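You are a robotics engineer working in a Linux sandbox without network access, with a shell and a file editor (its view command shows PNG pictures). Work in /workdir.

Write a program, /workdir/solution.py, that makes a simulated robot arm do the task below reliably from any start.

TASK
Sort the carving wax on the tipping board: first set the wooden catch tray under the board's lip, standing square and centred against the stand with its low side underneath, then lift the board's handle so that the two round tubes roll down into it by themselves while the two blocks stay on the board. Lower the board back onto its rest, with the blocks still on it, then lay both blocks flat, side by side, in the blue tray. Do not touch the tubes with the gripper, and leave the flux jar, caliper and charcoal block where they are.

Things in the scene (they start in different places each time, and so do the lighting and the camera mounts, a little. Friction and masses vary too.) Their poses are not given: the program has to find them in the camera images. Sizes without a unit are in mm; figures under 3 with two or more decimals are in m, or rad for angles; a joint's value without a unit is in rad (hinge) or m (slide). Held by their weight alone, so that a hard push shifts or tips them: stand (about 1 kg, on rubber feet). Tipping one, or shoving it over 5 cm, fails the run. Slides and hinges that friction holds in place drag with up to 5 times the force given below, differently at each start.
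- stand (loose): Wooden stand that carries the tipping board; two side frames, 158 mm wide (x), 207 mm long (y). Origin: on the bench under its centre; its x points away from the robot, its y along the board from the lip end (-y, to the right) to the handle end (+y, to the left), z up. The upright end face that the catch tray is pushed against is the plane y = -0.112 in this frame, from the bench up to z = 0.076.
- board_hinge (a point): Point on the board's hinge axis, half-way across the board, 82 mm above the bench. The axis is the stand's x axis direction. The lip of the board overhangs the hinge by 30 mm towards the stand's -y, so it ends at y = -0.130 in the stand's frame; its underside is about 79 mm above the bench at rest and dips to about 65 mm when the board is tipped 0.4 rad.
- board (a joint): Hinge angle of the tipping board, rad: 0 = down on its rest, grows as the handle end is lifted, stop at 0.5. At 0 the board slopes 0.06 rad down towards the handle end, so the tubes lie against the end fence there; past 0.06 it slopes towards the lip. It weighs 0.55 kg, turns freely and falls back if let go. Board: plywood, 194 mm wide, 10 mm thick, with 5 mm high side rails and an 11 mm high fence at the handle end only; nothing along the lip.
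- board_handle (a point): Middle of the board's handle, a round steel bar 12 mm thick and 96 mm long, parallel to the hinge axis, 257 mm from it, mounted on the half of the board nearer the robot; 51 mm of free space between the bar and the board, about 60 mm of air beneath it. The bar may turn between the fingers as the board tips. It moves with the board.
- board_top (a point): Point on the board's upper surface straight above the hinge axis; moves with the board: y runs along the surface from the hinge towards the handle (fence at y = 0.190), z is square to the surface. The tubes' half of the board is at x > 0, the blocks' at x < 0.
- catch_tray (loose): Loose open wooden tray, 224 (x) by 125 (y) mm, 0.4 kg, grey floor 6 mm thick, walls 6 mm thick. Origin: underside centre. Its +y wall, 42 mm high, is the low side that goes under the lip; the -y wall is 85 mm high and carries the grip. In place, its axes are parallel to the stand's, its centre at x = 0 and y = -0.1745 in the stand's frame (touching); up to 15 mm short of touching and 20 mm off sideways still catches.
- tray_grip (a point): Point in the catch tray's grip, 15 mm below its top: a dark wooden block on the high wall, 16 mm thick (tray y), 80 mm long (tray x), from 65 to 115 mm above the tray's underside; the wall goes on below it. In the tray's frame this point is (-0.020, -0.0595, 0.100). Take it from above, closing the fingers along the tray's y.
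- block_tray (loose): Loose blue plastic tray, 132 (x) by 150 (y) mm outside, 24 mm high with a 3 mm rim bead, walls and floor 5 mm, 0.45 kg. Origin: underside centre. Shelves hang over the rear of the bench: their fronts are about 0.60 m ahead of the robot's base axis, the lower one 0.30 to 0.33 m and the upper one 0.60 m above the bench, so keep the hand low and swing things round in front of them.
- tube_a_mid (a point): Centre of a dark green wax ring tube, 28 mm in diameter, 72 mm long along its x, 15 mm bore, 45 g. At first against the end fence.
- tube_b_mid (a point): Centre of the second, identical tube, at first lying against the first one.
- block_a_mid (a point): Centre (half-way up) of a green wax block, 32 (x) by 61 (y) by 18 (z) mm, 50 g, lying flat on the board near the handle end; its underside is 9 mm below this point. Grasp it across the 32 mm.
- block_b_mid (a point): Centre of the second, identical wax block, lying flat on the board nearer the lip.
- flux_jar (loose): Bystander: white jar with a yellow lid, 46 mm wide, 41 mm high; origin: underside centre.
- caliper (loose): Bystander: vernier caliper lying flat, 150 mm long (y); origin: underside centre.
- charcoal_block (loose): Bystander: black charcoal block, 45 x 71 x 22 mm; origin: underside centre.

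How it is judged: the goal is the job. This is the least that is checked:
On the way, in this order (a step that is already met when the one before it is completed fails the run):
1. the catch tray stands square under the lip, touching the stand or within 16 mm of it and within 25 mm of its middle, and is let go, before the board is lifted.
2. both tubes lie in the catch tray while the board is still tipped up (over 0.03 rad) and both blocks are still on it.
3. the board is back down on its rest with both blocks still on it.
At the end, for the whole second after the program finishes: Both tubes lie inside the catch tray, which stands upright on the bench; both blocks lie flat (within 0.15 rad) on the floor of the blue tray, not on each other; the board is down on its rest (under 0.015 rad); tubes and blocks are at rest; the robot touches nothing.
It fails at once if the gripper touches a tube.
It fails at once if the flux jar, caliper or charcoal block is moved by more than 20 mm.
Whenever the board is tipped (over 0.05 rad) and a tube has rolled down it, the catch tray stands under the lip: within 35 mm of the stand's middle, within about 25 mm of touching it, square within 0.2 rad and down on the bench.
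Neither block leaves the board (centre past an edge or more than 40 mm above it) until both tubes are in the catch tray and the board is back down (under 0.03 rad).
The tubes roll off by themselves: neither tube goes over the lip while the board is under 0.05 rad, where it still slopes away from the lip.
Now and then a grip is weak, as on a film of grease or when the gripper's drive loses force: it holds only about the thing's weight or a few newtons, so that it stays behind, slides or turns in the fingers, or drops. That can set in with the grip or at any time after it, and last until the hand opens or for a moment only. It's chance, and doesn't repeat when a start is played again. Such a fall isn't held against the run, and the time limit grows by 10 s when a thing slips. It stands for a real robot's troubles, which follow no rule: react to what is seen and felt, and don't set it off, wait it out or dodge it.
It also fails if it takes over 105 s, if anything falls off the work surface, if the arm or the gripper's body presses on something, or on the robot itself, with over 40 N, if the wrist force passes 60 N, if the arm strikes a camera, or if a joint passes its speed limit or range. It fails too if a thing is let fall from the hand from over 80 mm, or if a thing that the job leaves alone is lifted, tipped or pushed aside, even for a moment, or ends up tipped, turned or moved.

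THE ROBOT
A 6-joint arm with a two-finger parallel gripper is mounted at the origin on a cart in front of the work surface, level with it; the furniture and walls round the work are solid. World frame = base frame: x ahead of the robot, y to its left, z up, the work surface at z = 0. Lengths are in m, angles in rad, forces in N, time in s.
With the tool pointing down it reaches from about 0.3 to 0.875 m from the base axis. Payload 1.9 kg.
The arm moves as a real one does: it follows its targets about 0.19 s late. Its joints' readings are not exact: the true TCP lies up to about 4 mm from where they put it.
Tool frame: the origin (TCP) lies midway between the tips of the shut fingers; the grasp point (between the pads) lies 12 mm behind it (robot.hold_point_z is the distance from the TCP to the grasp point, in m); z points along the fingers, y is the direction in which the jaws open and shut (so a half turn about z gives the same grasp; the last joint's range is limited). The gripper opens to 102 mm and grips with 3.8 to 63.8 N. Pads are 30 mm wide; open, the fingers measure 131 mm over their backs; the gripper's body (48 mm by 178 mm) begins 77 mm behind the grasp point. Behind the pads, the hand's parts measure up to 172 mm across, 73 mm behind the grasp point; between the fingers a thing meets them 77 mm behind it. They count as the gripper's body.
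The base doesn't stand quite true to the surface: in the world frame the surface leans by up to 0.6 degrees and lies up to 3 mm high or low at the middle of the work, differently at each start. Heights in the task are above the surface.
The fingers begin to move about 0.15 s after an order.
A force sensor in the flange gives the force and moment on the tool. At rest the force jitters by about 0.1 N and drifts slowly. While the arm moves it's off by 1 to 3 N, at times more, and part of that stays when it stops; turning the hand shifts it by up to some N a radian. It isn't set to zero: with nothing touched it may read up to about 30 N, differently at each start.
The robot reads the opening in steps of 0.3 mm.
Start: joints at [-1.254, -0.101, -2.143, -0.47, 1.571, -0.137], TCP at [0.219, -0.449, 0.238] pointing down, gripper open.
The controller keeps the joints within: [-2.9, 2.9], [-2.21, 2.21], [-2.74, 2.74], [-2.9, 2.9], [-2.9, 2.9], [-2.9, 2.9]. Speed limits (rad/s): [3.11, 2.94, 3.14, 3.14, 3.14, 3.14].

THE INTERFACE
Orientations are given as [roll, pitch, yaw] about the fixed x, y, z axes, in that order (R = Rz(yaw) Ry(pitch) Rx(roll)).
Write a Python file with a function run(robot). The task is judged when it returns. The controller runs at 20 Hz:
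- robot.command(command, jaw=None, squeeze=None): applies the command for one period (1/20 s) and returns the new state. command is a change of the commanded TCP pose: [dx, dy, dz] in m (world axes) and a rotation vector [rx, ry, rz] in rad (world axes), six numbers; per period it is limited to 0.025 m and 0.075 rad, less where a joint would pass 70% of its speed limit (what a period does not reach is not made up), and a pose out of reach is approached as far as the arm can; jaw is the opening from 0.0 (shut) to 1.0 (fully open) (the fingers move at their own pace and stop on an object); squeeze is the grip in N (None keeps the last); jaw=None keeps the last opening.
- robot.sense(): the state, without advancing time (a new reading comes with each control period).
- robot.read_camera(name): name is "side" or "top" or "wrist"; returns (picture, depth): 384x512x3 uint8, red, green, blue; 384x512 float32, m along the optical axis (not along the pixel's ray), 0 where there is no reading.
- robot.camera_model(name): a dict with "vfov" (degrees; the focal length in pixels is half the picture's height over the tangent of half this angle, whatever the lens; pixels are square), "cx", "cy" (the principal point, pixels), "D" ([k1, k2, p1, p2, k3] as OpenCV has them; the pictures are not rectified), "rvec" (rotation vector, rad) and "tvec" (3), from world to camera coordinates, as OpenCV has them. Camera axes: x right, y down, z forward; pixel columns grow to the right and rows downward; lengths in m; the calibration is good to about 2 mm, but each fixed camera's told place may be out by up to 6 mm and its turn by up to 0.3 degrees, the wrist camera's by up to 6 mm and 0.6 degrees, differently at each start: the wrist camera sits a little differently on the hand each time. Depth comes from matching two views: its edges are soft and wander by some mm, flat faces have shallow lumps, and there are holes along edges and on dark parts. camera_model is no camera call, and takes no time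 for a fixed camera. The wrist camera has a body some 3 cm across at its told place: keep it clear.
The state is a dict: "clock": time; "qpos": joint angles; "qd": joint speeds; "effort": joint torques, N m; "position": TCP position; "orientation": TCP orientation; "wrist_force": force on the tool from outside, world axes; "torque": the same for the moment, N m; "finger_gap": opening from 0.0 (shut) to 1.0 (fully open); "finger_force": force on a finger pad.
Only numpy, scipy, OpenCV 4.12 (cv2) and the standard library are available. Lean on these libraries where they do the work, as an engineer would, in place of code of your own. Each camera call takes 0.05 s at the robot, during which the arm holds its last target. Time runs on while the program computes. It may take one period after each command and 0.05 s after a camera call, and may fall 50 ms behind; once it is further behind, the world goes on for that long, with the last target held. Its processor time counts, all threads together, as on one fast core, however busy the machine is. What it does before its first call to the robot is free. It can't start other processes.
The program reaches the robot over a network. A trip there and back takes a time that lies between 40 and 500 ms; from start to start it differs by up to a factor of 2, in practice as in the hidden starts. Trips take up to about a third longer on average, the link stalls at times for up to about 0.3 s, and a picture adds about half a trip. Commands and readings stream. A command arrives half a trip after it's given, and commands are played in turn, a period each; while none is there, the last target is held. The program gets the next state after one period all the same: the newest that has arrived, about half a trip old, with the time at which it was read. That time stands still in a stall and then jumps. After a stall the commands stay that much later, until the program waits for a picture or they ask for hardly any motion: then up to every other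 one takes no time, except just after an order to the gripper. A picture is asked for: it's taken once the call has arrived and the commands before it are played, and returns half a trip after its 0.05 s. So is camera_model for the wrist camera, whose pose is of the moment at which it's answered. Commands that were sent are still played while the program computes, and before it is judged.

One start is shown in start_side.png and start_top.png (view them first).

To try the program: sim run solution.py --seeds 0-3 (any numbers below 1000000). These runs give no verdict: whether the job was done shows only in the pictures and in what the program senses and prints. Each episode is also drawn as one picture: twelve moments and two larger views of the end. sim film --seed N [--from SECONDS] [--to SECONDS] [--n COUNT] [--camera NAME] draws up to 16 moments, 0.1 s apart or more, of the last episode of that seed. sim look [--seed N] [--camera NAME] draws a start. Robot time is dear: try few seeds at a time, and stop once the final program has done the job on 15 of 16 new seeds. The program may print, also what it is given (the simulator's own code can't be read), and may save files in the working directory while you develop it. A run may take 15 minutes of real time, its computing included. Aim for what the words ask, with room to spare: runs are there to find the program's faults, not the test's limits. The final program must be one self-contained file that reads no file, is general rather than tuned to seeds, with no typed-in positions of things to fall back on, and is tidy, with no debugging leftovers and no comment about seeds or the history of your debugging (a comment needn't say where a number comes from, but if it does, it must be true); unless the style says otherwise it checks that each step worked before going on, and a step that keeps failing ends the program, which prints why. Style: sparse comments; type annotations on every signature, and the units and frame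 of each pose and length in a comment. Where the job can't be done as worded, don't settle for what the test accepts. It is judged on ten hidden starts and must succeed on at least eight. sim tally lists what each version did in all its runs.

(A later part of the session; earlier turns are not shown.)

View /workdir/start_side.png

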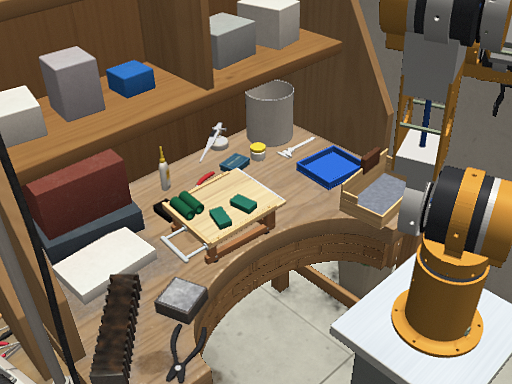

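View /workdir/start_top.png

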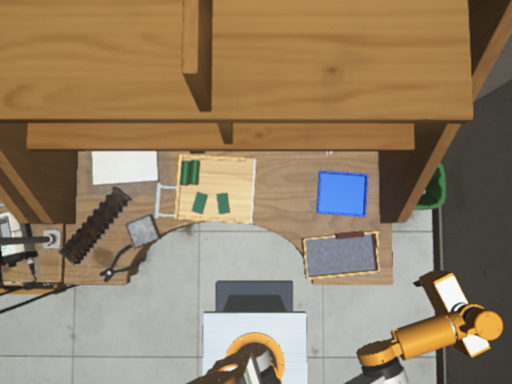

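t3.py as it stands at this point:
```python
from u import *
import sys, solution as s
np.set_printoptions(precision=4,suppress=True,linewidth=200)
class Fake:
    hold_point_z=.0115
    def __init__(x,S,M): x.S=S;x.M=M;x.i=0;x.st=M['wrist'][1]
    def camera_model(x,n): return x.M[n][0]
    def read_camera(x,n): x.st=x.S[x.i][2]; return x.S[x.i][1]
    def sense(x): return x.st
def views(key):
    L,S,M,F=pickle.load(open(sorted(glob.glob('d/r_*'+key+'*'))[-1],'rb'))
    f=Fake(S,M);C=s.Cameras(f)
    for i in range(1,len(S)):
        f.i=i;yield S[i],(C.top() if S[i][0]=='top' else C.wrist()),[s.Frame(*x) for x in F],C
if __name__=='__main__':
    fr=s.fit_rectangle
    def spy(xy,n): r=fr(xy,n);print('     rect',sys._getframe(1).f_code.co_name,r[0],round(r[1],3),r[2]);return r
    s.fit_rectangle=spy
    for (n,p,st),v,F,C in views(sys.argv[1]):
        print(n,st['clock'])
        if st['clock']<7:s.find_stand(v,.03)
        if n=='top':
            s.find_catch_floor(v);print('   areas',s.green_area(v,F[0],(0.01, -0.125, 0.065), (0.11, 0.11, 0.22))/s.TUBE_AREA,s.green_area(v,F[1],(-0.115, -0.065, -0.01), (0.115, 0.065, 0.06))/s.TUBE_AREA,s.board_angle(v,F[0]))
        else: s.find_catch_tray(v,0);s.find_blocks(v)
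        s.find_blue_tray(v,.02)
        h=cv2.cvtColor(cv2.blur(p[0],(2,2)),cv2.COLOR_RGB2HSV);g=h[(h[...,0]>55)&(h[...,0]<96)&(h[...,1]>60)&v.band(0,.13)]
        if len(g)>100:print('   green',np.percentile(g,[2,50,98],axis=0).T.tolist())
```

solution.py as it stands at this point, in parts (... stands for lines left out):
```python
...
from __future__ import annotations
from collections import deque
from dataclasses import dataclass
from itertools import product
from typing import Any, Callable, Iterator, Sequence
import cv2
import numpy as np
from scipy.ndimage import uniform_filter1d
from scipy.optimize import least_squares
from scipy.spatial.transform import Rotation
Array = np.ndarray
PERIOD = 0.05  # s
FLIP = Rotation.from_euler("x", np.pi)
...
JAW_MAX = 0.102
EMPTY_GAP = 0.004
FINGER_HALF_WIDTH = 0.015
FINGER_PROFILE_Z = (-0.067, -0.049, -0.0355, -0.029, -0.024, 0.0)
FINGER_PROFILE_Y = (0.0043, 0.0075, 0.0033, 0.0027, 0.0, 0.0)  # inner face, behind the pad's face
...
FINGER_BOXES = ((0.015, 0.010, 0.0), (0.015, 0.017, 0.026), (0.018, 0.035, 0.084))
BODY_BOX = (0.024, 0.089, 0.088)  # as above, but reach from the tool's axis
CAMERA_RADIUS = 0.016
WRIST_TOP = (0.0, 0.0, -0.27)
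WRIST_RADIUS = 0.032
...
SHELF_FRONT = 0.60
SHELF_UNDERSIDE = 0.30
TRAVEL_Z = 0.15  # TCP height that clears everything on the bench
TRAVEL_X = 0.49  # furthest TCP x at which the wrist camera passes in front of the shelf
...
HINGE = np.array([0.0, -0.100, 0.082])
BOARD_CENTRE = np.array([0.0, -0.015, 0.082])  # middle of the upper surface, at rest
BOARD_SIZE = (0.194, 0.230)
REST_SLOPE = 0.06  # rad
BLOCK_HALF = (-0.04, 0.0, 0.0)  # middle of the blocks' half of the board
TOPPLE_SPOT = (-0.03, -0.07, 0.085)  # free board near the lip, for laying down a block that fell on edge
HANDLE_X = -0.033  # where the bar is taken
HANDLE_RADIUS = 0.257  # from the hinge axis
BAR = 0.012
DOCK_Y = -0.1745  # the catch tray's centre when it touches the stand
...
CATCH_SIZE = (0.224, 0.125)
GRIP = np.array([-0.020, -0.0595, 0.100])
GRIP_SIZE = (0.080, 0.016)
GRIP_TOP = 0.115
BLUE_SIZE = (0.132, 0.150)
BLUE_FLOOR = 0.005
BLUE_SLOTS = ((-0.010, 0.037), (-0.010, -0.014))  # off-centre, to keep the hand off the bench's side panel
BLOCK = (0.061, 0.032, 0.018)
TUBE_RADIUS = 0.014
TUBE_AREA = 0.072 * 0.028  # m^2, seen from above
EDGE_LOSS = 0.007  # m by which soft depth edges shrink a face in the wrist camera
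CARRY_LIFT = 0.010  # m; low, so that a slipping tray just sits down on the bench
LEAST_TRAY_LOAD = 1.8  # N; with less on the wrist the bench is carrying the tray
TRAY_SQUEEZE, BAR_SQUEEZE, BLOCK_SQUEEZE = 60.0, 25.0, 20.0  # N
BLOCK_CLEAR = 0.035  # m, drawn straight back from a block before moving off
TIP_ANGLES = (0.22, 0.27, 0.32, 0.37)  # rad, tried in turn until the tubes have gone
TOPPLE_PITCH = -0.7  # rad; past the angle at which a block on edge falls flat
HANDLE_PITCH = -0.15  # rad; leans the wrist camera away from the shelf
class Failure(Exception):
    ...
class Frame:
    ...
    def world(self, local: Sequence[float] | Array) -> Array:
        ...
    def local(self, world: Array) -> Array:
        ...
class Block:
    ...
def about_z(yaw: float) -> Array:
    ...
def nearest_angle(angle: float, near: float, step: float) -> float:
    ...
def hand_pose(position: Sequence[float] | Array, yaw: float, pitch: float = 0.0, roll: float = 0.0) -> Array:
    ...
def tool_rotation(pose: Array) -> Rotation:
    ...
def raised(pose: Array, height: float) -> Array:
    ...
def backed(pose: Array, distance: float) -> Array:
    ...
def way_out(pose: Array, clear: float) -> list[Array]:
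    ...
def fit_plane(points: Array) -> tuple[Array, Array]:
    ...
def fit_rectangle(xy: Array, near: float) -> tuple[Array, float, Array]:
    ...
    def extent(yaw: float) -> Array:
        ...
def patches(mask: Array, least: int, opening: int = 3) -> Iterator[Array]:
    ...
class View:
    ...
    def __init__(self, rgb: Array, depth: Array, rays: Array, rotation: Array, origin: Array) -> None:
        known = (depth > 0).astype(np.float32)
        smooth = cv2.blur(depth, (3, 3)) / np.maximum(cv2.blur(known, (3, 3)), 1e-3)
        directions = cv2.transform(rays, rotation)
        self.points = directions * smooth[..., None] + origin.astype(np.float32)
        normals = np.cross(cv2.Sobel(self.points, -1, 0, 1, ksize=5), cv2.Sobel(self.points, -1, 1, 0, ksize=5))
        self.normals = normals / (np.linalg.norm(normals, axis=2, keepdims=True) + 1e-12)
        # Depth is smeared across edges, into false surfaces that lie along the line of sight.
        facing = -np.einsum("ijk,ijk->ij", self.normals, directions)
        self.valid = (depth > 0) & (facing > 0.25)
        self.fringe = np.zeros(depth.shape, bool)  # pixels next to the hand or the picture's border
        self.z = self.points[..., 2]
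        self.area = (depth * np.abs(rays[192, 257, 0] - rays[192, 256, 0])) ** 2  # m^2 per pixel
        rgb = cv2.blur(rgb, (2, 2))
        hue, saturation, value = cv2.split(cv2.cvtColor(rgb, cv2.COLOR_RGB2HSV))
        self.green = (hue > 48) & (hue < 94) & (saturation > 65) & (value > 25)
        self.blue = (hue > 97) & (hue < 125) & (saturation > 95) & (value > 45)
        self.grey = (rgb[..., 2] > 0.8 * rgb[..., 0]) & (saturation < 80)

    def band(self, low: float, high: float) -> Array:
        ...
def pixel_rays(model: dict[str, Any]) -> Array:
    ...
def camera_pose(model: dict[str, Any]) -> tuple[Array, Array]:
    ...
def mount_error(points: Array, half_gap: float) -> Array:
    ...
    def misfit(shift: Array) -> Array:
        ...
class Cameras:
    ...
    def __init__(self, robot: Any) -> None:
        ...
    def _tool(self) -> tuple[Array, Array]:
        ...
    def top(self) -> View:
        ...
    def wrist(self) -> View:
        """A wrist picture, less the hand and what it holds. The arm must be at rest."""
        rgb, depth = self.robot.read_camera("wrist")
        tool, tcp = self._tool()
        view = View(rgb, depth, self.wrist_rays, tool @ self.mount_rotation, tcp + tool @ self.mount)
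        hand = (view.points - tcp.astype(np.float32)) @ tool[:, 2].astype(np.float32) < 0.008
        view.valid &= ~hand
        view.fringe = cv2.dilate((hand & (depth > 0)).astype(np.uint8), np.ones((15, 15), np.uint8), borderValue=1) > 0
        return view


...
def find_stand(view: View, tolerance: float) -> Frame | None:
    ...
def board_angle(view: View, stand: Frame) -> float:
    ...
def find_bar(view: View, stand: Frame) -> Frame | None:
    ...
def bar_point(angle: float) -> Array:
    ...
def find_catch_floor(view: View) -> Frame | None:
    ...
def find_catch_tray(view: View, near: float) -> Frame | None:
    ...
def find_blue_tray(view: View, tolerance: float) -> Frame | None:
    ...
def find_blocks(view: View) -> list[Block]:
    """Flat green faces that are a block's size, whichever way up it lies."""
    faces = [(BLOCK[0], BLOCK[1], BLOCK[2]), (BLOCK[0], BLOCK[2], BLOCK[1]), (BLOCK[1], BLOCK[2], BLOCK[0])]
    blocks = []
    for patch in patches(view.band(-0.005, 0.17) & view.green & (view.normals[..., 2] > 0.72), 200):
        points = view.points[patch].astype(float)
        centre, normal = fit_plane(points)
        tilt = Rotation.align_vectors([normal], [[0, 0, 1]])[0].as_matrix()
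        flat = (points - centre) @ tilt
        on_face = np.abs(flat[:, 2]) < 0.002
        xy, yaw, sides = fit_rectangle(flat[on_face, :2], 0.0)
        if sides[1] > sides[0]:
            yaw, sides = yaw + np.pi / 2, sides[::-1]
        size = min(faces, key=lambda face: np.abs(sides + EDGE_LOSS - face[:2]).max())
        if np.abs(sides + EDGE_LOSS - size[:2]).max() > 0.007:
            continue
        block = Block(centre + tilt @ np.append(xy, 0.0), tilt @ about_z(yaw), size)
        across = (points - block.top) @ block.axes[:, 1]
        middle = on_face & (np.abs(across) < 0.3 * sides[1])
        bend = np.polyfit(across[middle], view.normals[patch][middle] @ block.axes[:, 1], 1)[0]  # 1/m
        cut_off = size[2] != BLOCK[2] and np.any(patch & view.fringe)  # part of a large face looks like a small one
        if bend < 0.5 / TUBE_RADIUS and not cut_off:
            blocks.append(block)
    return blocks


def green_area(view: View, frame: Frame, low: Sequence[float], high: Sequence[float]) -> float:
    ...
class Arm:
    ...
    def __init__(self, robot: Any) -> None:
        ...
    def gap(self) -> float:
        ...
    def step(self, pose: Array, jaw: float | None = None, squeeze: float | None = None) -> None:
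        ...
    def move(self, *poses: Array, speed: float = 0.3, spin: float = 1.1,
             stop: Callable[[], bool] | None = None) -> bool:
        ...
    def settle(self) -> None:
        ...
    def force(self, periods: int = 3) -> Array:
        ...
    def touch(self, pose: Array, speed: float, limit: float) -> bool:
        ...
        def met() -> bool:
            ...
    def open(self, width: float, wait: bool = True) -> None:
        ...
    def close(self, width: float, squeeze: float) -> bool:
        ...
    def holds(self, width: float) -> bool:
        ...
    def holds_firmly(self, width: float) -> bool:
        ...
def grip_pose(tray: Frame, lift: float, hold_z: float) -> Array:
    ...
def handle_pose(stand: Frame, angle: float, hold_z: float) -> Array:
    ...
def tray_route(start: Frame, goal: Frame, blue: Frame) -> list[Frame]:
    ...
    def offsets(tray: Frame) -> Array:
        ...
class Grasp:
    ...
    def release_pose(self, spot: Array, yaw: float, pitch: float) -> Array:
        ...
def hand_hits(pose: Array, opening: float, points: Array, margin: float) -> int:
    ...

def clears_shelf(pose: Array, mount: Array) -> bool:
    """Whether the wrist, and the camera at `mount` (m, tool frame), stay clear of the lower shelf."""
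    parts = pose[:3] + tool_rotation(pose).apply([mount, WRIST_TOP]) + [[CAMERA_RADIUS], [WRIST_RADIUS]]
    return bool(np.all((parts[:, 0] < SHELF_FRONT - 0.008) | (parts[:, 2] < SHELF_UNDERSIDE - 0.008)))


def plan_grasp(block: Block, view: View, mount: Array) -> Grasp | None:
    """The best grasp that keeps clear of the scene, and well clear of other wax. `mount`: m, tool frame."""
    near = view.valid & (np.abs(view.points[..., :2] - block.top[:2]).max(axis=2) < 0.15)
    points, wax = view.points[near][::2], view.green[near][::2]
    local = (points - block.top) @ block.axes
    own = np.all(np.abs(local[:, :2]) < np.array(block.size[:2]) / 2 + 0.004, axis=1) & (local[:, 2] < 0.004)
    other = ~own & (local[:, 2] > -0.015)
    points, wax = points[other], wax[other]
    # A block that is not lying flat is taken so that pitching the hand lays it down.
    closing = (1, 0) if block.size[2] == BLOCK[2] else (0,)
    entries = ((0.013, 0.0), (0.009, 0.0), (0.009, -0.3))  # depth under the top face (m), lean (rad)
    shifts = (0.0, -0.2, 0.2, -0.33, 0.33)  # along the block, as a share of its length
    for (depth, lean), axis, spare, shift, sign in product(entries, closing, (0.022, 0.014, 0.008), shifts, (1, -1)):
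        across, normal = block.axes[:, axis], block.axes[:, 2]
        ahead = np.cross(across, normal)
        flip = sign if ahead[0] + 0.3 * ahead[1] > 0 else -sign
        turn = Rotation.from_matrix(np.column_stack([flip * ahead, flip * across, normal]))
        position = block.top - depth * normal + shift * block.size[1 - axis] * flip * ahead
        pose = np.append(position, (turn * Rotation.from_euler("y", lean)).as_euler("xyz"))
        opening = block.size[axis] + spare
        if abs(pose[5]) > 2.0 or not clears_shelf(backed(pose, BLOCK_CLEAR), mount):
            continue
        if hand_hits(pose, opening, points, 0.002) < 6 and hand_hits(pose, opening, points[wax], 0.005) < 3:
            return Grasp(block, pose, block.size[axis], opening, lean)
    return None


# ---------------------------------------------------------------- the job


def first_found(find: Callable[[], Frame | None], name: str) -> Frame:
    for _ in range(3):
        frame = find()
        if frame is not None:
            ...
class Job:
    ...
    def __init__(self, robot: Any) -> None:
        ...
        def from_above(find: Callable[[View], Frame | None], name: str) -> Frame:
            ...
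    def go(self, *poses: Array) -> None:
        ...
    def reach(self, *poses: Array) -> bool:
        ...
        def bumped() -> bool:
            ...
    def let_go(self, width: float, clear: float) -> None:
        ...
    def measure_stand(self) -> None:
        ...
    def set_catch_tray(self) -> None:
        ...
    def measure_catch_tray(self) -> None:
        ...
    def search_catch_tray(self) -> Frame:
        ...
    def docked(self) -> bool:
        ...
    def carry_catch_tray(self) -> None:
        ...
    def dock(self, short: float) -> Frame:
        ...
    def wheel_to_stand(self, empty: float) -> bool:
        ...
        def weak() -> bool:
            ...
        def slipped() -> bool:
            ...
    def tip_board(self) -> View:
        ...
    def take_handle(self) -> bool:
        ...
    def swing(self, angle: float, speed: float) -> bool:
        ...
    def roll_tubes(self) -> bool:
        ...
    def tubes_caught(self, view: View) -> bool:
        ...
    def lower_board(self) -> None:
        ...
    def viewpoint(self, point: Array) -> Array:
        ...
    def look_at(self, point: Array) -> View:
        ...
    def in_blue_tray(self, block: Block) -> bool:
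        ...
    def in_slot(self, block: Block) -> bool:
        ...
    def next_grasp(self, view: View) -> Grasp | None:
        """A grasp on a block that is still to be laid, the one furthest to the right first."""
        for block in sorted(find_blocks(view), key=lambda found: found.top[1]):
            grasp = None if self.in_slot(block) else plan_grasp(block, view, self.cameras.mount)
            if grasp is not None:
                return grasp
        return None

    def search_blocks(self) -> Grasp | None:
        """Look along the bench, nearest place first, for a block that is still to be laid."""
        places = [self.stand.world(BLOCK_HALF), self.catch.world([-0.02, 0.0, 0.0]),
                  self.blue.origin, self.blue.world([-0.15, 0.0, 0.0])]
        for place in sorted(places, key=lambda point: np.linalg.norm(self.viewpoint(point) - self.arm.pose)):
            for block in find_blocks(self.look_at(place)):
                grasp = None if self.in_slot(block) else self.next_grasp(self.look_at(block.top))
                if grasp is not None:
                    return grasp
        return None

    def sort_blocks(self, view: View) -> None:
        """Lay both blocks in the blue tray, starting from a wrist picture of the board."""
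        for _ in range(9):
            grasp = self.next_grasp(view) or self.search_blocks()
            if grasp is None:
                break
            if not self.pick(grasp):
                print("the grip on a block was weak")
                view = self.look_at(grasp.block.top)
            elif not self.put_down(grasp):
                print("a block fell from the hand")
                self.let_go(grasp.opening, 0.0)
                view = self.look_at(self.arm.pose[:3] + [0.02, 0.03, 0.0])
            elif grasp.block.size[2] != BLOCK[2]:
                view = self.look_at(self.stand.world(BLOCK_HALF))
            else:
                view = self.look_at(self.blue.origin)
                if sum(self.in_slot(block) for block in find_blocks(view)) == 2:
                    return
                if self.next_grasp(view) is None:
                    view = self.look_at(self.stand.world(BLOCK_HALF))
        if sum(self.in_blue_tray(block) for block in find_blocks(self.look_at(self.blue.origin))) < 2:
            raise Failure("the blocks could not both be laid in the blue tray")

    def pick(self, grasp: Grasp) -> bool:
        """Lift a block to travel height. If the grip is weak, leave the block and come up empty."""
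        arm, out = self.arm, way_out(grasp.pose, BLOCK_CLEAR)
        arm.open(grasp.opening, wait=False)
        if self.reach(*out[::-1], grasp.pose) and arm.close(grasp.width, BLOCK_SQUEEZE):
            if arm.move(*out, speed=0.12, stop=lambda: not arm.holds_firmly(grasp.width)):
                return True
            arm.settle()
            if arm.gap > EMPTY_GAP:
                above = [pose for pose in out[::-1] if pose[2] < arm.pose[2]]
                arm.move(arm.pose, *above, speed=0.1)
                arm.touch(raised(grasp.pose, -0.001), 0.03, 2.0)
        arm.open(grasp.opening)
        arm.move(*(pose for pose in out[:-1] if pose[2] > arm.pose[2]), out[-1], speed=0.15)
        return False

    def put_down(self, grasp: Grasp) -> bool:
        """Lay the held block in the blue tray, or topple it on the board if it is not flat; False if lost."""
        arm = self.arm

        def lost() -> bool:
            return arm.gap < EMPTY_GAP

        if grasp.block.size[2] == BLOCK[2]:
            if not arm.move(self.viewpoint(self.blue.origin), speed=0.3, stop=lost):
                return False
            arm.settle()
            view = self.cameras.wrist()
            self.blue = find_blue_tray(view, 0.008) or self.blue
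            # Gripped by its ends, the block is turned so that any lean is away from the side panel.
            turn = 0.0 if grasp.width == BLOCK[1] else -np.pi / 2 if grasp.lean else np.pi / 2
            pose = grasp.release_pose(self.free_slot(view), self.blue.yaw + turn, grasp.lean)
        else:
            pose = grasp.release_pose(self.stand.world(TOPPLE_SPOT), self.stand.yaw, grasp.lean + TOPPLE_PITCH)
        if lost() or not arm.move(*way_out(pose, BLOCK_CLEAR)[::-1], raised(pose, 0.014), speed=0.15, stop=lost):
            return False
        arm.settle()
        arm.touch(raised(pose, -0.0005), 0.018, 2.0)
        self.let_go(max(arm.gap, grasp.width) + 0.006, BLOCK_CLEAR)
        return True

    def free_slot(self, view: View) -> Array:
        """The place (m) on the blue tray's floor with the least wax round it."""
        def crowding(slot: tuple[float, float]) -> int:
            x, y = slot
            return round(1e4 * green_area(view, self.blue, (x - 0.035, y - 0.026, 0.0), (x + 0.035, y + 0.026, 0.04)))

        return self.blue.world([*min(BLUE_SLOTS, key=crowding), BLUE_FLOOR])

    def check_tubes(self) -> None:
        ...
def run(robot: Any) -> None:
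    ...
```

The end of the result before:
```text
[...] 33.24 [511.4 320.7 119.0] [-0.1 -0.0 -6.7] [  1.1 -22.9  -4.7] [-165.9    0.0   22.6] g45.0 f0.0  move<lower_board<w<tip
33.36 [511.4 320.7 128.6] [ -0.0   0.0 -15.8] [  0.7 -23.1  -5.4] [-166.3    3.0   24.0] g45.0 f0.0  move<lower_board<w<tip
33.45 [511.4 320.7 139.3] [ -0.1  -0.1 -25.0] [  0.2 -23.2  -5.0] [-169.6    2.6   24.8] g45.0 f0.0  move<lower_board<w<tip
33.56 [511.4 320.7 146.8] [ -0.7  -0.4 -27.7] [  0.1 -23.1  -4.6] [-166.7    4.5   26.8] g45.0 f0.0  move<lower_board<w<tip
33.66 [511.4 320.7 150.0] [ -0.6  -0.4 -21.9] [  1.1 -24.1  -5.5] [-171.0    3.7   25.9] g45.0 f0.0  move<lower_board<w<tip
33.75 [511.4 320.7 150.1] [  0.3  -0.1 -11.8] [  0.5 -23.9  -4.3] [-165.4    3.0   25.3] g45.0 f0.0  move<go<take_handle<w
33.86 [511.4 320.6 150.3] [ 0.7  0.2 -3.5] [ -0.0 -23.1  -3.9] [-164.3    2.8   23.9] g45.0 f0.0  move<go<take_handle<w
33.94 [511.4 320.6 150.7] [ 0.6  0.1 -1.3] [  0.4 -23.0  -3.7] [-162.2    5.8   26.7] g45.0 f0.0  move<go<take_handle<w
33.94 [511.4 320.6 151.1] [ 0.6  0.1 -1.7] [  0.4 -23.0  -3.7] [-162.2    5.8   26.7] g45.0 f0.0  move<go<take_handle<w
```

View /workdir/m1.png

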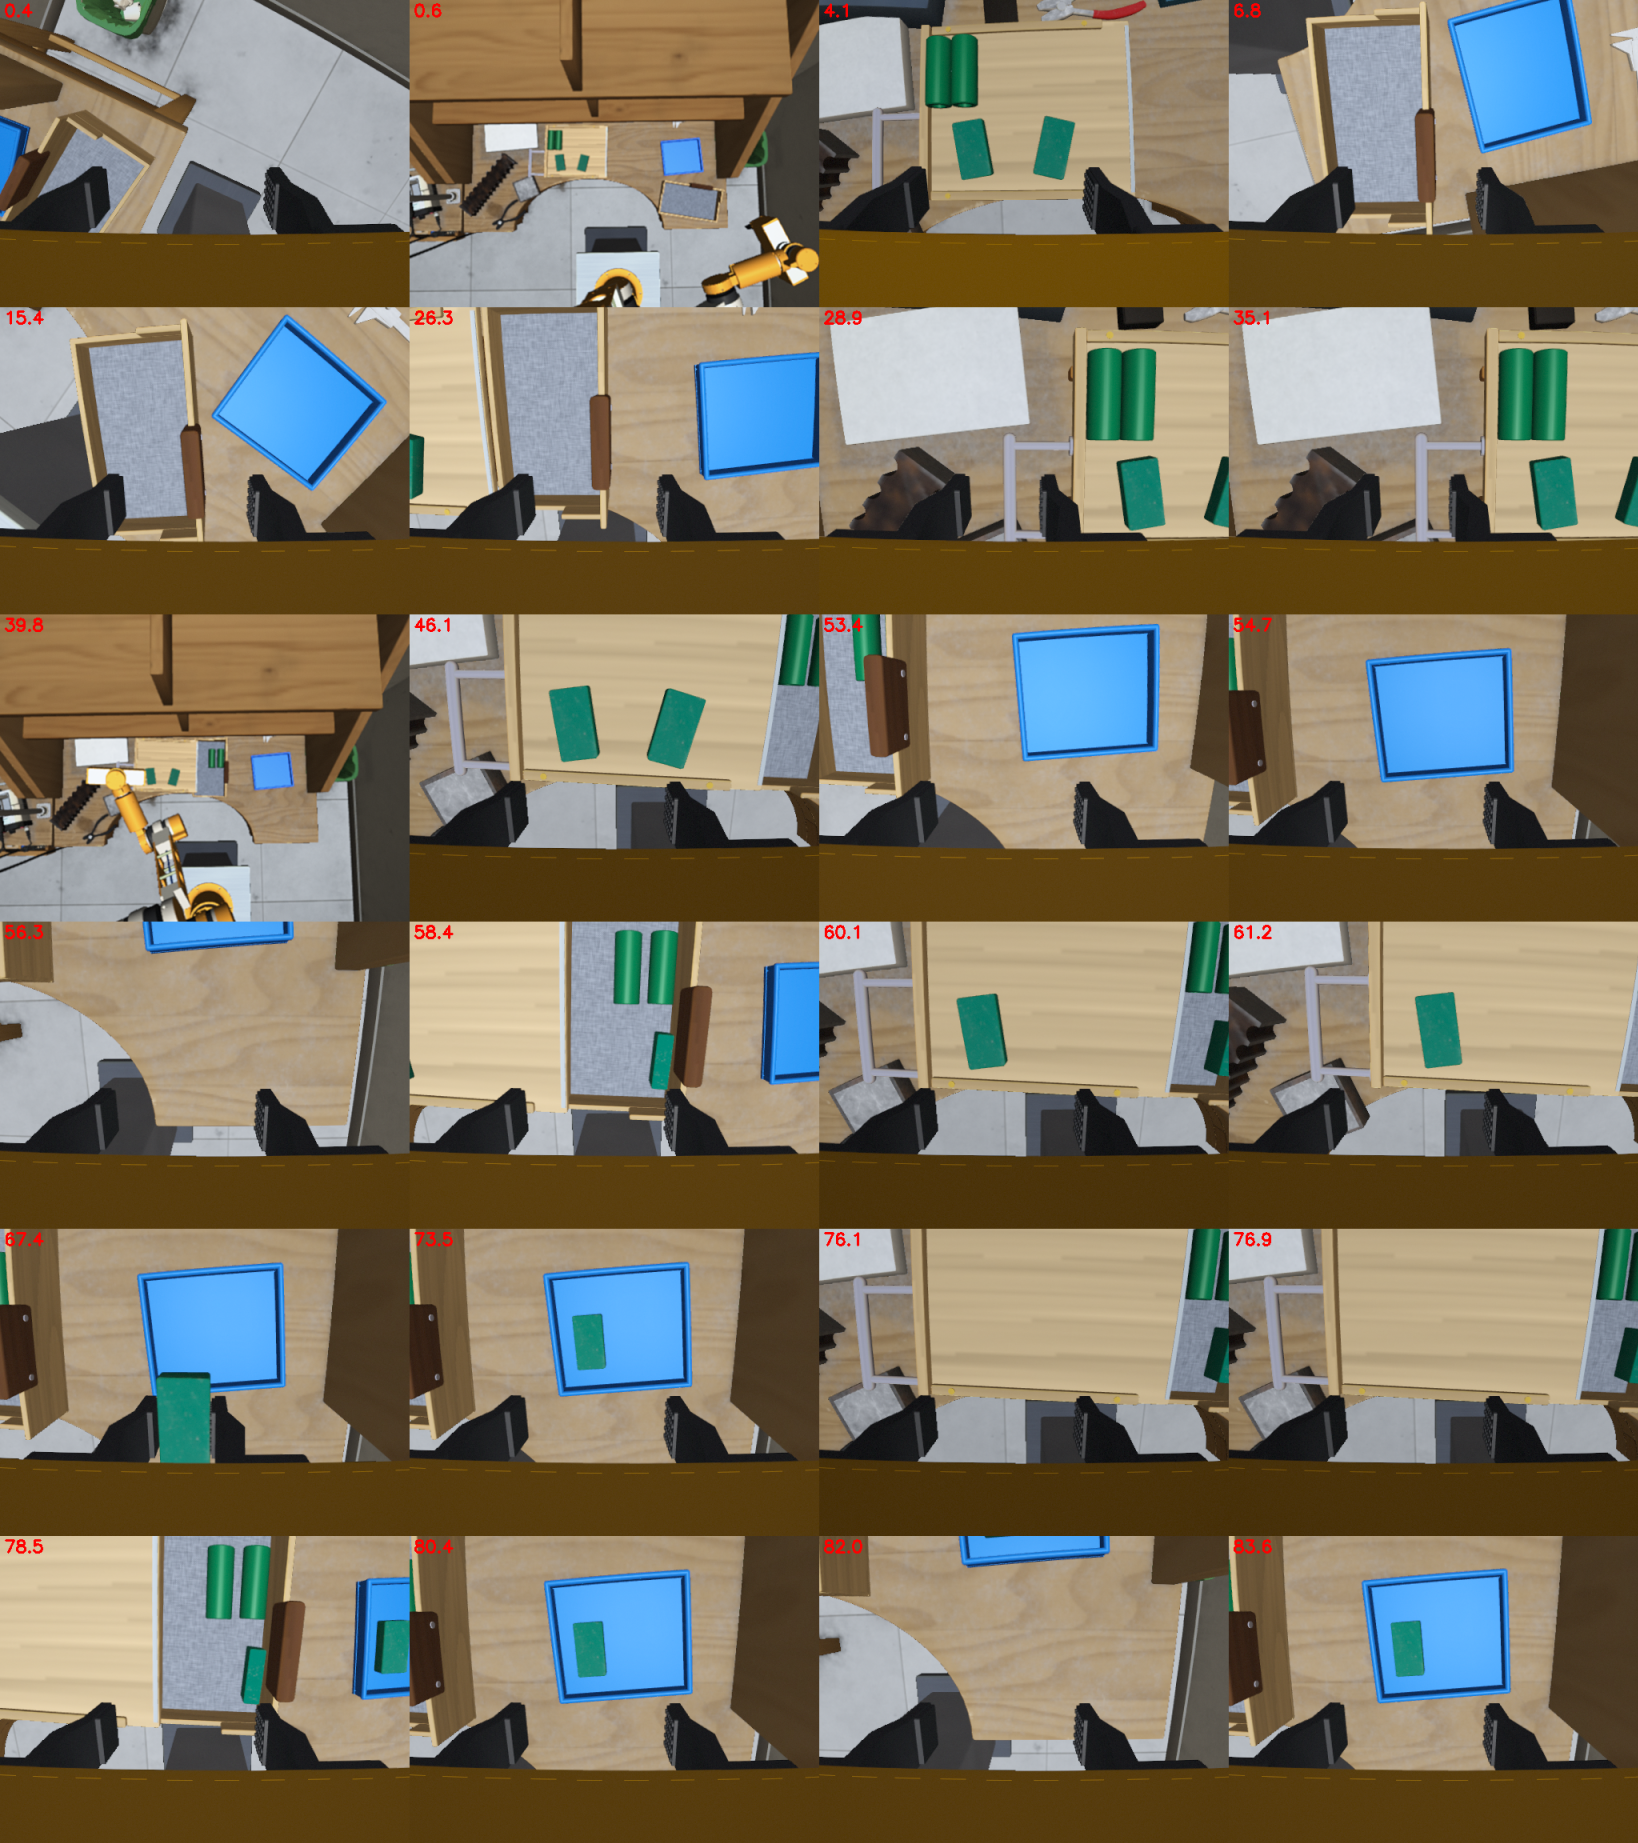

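```bash
cd /workdir; cat > t4.py <<'E'
from t3 import *
fr=s.fit_rectangle
def spy(xy,n): r=fr(xy,n);print('     rect',len(xy),r[0],round(r[1],3),r[2]);return r
s.fit_rectangle=spy
pf=np.polyfit
def spy2(*a): r=pf(*a);print('   bend',r[0].round(1));return r
np.polyfit=spy2
for (n,p,st),v,F,C in views(sys.argv[1]):
    if abs(st['clock']-float(sys.argv[2]))<.2:
        B=s.find_blocks(v)
        for b in B: print(F[1].local(b.top),b.axes,b.size,s.plan_grasp(b,v,C.mount))
        im=((v.normals+1)*127).astype(np.uint8);im[~v.valid]=0
        m=p[0][...,::-1].copy();m[v.fringe]//=2;m[v.green&v.valid&(v.normals[...,2]>.72)]=(0,0,255)
        P=v.points[v.green&v.valid];P=F[1].local(P);P=P[P[:,0]<0];print(np.percentile(P,[1,50,99],axis=0))
        cv2.imwrite('m1.png',cv2.resize(np.hstack([p[0][:300,180:440,::-1],im[:300,180:440],m[:300,180:440]]),None,fx=2.4,fy=2.4,interpolation=0))
E
python3 t4.py 16318 58.4
```

View /workdir/m1.png

```text
     rect 1762 [-0.0001 -0.0004] -0.062 [0.0668 0.0179]
     rect 1630 [-0.0001 -0.0002] -0.041 [0.0651 0.0164]
     rect 927 [-0.001  -0.0005] -0.103 [0.0536 0.0145]
   bend 22.7
[[-0.0849 -0.0556  0.0328]
 [-0.0574 -0.0462  0.0378]
 [-0.0289  0.1966  0.0854]]
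```

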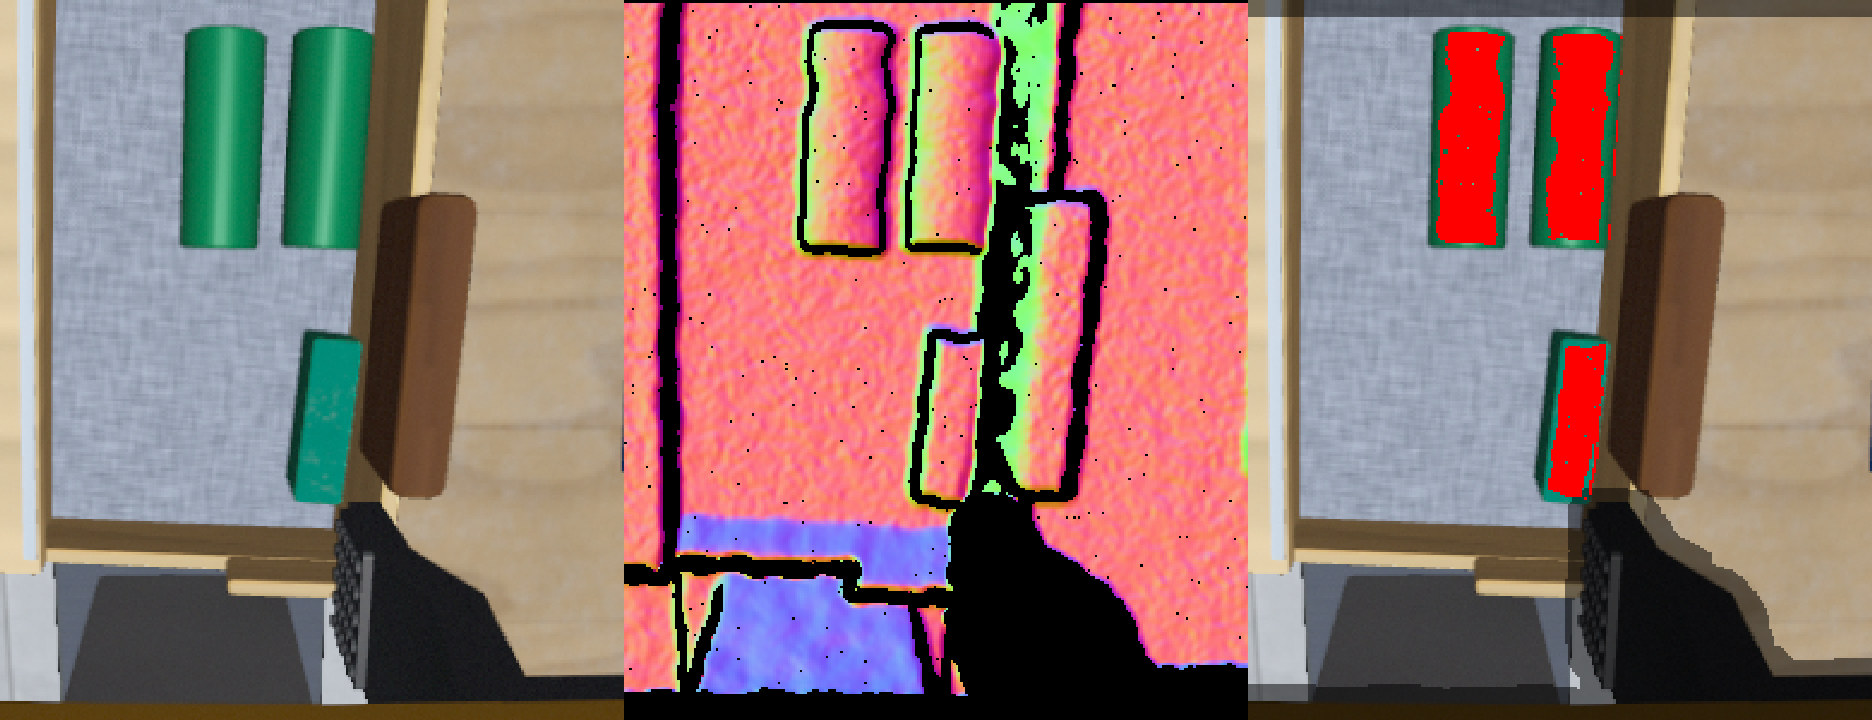

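```bash
cd /workdir; python3 - <<'E'
s=open('solution.py').read()
def rep(a,b):
    global s
    assert s.count(a)==1,(s.count(a),a)
    s=s.replace(a,b)
def between(a,b,new):
    global s
    i=s.index(a);j=s.index(b,i);s=s[:i]+new+s[j:]
rep("        cut_off = size[2] != BLOCK[2] and np.any(patch & view.fringe)  # part of a large face looks like a small one\n        if bend < 0.5 /",
    "        # A tube's back is curved, and part of a large face looks like a small one.\n        cut_off = size[2] != BLOCK[2] and view.fringe[patch].mean() > 0.1\n        if bend < 0.6 /")
rep("        self.z = self.points[..., 2]\n","        self.held = np.zeros(depth.shape, bool)  # wax between the fingers\n        self.z = self.points[..., 2]\n")
rep("        view.valid &= ~hand\n","        view.held = view.valid & hand & view.green\n        view.valid &= ~hand\n")
rep('"""A wrist picture, less the hand and what it holds. The arm must be at rest."""','"""A wrist picture, with the hand and what it holds set apart. The arm must be at rest."""')
between("def plan_grasp","# ---------------------------------------------------------------- the job",'''def obstacles(block: Block, view: View) -> tuple[Array, Array]:
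    """Points (m) round a block that the hand must miss: all of them, and those that are other wax."""
    near = view.valid & (np.abs(view.points[..., :2] - block.top[:2]).max(axis=2) < 0.15)
    points, wax = view.points[near][::2], view.green[near][::2]
    local = (points - block.top) @ block.axes
    own = np.all(np.abs(local[:, :2]) < np.array(block.size[:2]) / 2 + 0.004, axis=1) & (local[:, 2] < 0.004)
    other = ~own & (local[:, 2] > -0.015)
    # Walls are mostly seen edge-on, so whatever is high is taken to go on down to the block's level.
    feet = points[other & (local[:, 2] > 0.015)][::3]
    feet[:, 2] = block.top[2]
    return np.vstack([points[other], feet]), points[other & wax]


def plan_grasp(block: Block, view: View, mount: Array) -> Grasp | None:
    """The plainest grasp that keeps clear of the scene, and well clear of other wax. `mount`: m, tool frame."""
    points, wax = obstacles(block, view)
    # A block that is not lying flat is taken so that pitching the hand lays it down.
    closing = (1, 0) if block.size[2] == BLOCK[2] else (0,)
    entries = ((0.013, 0.0), (0.009, 0.0), (0.009, -0.3))  # depth under the top face (m), lean (rad)
    shifts = (0.0, -0.006, -0.013, 0.013, -0.02, 0.02)  # m, along the tool's x
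    spares = (0.022, 0.014, 0.008)  # m of opening beyond the block's width
    for (depth, lean), axis, spare, shift, sign in product(entries, closing, spares, shifts, (1, -1)):
        across, normal = block.axes[:, axis], block.axes[:, 2]
        ahead = np.cross(across, normal)
        flip = sign if ahead[0] + 0.3 * ahead[1] > 0 else -sign
        turn = Rotation.from_matrix(np.column_stack([flip * ahead, flip * across, normal]))
        position = block.top - depth * normal + shift * flip * ahead
        pose = np.append(position, (turn * Rotation.from_euler("y", lean)).as_euler("xyz"))
        opening = block.size[axis] + spare
        if abs(pose[5]) > 2.0 or abs(shift) > block.size[1 - axis] / 2 + 0.005:
            continue
        if not clears_shelf(backed(pose, BLOCK_CLEAR), mount):
            continue
        if hand_hits(pose, opening, points, 0.002) < 6 and hand_hits(pose, opening, wax, 0.005) < 3:
            return Grasp(block, pose, block.size[axis], opening, lean)
    return None


''')
between("    def search_blocks","    def sort_blocks",'''    def search_blocks(self, near: Array) -> Grasp | None:
        """Look along the bench, starting closest to `near` (m), for a block that is still to be laid."""
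        places = [self.stand.world(BLOCK_HALF), self.catch.world([-0.05, 0.015, 0.0]), self.blue.origin,
                  self.blue.world([-0.04, 0.11, 0.0]), self.blue.world([-0.15, 0.0, 0.0])]
        for place in sorted(places, key=lambda point: np.linalg.norm(point[:2] - near[:2])):
            grasp = self.next_grasp(self.look_at(place))
            if grasp is not None:
                return grasp
        return None

''')
between("    def sort_blocks","    def put_down",'''    def sort_blocks(self, view: View) -> None:
        """Lay both blocks in the blue tray, starting from a wrist picture of the board."""
        board = self.stand.world(BLOCK_HALF)
        grasp = self.next_grasp(view) or self.search_blocks(board)
        for _ in range(9):
            if grasp is None:
                break
            if not self.pick(grasp):
                print("the grip on a block was weak")
                grasp = self.search_blocks(grasp.block.top)
            elif not self.put_down(grasp):
                print("a block fell from the hand")
                fell = self.arm.state["position"] + [0.0, 0.05, 0.0]
                self.let_go(grasp.opening, 0.0)
                grasp = self.search_blocks(fell)
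            elif grasp.block.size[2] != BLOCK[2]:
                grasp = self.search_blocks(board)
            else:
                view = self.look_at(self.blue.origin)
                if sum(self.in_slot(block) for block in find_blocks(view)) == 2:
                    return
                grasp = self.next_grasp(view) or self.search_blocks(board)
        if sum(self.in_blue_tray(block) for block in find_blocks(self.look_at(self.blue.origin))) < 2:
            raise Failure("the blocks could not both be laid in the blue tray")

    def pick(self, grasp: Grasp) -> bool:
        """Lift a block to travel height. If the grip is weak, put the block back and come up empty."""
        arm, out = self.arm, way_out(grasp.pose, BLOCK_CLEAR)
        arm.open(grasp.opening, wait=False)
        if self.reach(*out[::-1], grasp.pose) and arm.close(grasp.width, BLOCK_SQUEEZE):
            lifted = arm.move(*out, speed=0.12, stop=lambda: not arm.holds_firmly(grasp.width))
            arm.settle()
            if lifted and self.seated(grasp):
                return True
            if arm.gap > EMPTY_GAP:
                arm.move(arm.pose, *(pose for pose in out[::-1] if pose[2] < arm.pose[2]), speed=0.1)
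                arm.touch(raised(grasp.pose, -0.001), 0.025, 2.0)
        elif arm.gap < EMPTY_GAP:
            print("the fingers missed a block")
        arm.open(grasp.opening)
        arm.move(*(pose for pose in out[:-1] if pose[2] > arm.pose[2]), out[-1], speed=0.15)
        return False

    def seated(self, grasp: Grasp) -> bool:
        """Whether the block still sits in the fingers the way it was taken."""
        view = self.cameras.wrist()
        self.arm.force(1)
        if view.held.sum() < 200 or not self.arm.holds_firmly(grasp.width):
            return False
        back = tool_rotation(grasp.pose) * tool_rotation(self.arm.pose).inv()
        points = grasp.pose[:3] + back.apply(view.points[view.held] - self.arm.state["position"])
        return bool(np.mean(np.abs((points - grasp.block.top) @ grasp.block.axes[:, 2]) < 0.005) > 0.4)

''')
rep('''        elif arm.gap < EMPTY_GAP:
            print("the fingers missed a block")
''','')
rep("            if not arm.move(self.viewpoint(self.blue.origin), speed=0.3, stop=lost):","            if not arm.move(*self.crossing(), self.viewpoint(self.blue.origin), stop=lost):")
rep("self.stand.world(TOPPLE_SPOT), self.stand.yaw, grasp.lean + TOPPLE_PITCH)","self.stand.world(TOPPLE_SPOT), self.stand.yaw - np.pi / 2, grasp.lean + TOPPLE_PITCH)")
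rep("    def free_slot",'''    def crossing(self) -> list[Array]:
        """The pose over the catch tray, if it is on the way, from which a falling block misses the tubes and the end wall."""
        x, y, _ = self.catch.world([-0.048, -0.03, 0.0])
        return [hand_pose([min(x, TRAVEL_X), y, TRAVEL_Z + 0.005], 0.0)] if self.arm.pose[1] > y + 0.08 else []

    def free_slot''')
open('solution.py','w').write(s)
E
python3 t4.py 16318 58.4
python3 - <<'E'
from t3 import *
import time
for key in '17267 13266 12937 14640 16318'.split():
  for (n,p,st),v,F,C in views(key):
    if n=='wrist' and v.held.sum()>0:
        T=(v.points[v.held]-st['position'])@Rot.from_euler('xyz',st['orientation']).as_matrix();print(key,v.held.sum(),np.percentile(T[:,2],[5,30,50,70,95]))
    if n=='wrist' and st['clock']>30 and st['position'][1]>-.15:
        for b in s.find_blocks(v):
            t=time.time();g=s.plan_grasp(b,v,C.mount);print('   ',g and ((g.pose[:3]-b.top),g.pose[3:],g.opening),round(time.time()-t,3))
E
```

```text
     rect 1762 [-0.0001 -0.0004] -0.062 [0.0668 0.0179]
     rect 1630 [-0.0001 -0.0002] -0.041 [0.0651 0.0164]
     rect 927 [-0.001  -0.0005] -0.103 [0.0536 0.0145]
   bend 22.7
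[-0.0572 -0.0475  0.0378] [[ 0.9947  0.1029 -0.0049]
 [-0.103   0.9941 -0.0348]
 [ 0.0013  0.0351  0.9994]] (0.061, 0.018, 0.032) None
[[-0.0849 -0.0556  0.0328]
 [-0.0574 -0.0462  0.0378]
 [-0.0289  0.1966  0.0854]]
    (array([ 0.    , -0.0007, -0.013 ]), array([-0.0559, -0.0025, -0.0305]), 0.054) 0.011
    (array([ 0.    , -0.0007, -0.013 ]), array([-0.0573,  0.0027,  0.0492]), 0.054) 0.012
    (array([-0.    , -0.0009, -0.013 ]), array([-0.0673, -0.0012, -0.0518]), 0.054) 0.012
    (array([-0.    , -0.0008, -0.013 ]), array([-0.0592,  0.0059,  0.0623]), 0.054) 0.012
    (array([-0.    , -0.0008, -0.013 ]), array([-0.0608,  0.0014, -0.0329]), 0.054) 0.012
    (array([-0.    , -0.0008, -0.013 ]), array([-0.0603,  0.0046,  0.0426]), 0.054) 0.012
17267 6855 [-0.0122 -0.012  -0.0118 -0.0117 -0.0109]
    (array([-0.    , -0.0007, -0.013 ]), array([-0.0571,  0.0062,  0.0604]), 0.054) 0.011
17267 6840 [-0.0125 -0.0122 -0.0121 -0.0119 -0.0114]
    (array([ 0.    , -0.0007, -0.013 ]), array([-0.0553, -0.0134, -0.1954]), 0.054) 0.011
    (array([ 0.    , -0.0007, -0.013 ]), array([-0.0545, -0.0026, -0.0006]), 0.054) 0.012
13266 6635 [-0.0119 -0.0116 -0.0115 -0.0113 -0.0103]
    (array([ 0.    , -0.0008, -0.013 ]), array([-0.0582, -0.0027, -0.0019]), 0.054) 0.012
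13266 6628 [-0.0126 -0.0124 -0.0122 -0.0121 -0.0113]
    (array([ 0.0002, -0.0007, -0.013 ]), array([-0.0527, -0.0163, -0.0878]), 0.054) 0.012
    (array([ 0.0001, -0.0007, -0.013 ]), array([-0.0525,  0.0015,  0.2421]), 0.054) 0.012
    (array([ 0.0002, -0.0007, -0.013 ]), array([-0.0544, -0.0181, -0.1038]), 0.054) 0.011
    (array([ 0.0002, -0.0007, -0.013 ]), array([-0.0561,  0.0011,  0.2451]), 0.054) 0.011
12937 7025 [-0.0125 -0.0122 -0.0121 -0.0119 -0.0112]
    (array([ 0.0002, -0.0008, -0.013 ]), array([-0.0609,  0.0013,  0.2531]), 0.054) 0.012
12937 7131 [-0.0126 -0.0124 -0.0122 -0.0121 -0.0115]
    (array([-0.0131, -0.0008, -0.0129]), array([-0.0593,  0.0058, -0.001 ]), 0.054) 0.012
    (array([-0.006,  0.   , -0.013]), array([-0.062 , -0.0013, -0.1343]), 0.054) 0.013
14640 6101 [-0.0123 -0.012  -0.0118 -0.0117 -0.0113]
    (array([-0.0061, -0.    , -0.013 ]), array([-0.06  ,  0.0002, -0.1212]), 0.054) 0.012
14640 6395 [-0.0127 -0.0124 -0.0123 -0.0121 -0.0117]
    (array([ 0.    , -0.0007, -0.013 ]), array([-0.0539,  0.0039,  0.1276]), 0.054) 0.012
    (array([ 0.0001, -0.0007, -0.013 ]), array([-0.0483, -0.0167, -0.2486]), 0.054) 0.011
    (array([ 0.0001, -0.0007, -0.013 ]), array([-0.0535,  0.0024,  0.1418]), 0.054) 0.011
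    None 0.04
    (array([ 0.    , -0.0007, -0.013 ]), array([-0.0523,  0.0036,  0.1312]), 0.054) 0.012
    (array([ 0.    , -0.0006, -0.013 ]), array([-0.0493,  0.0035,  0.1272]), 0.054) 0.012
16318 6429 [-0.0129 -0.0126 -0.0125 -0.0123 -0.0117]
    (array([ 0.0001,  0.0001, -0.013 ]), array([ 0.0094, -0.0079,  0.0603]), 0.046) 0.012
    None 0.04
```

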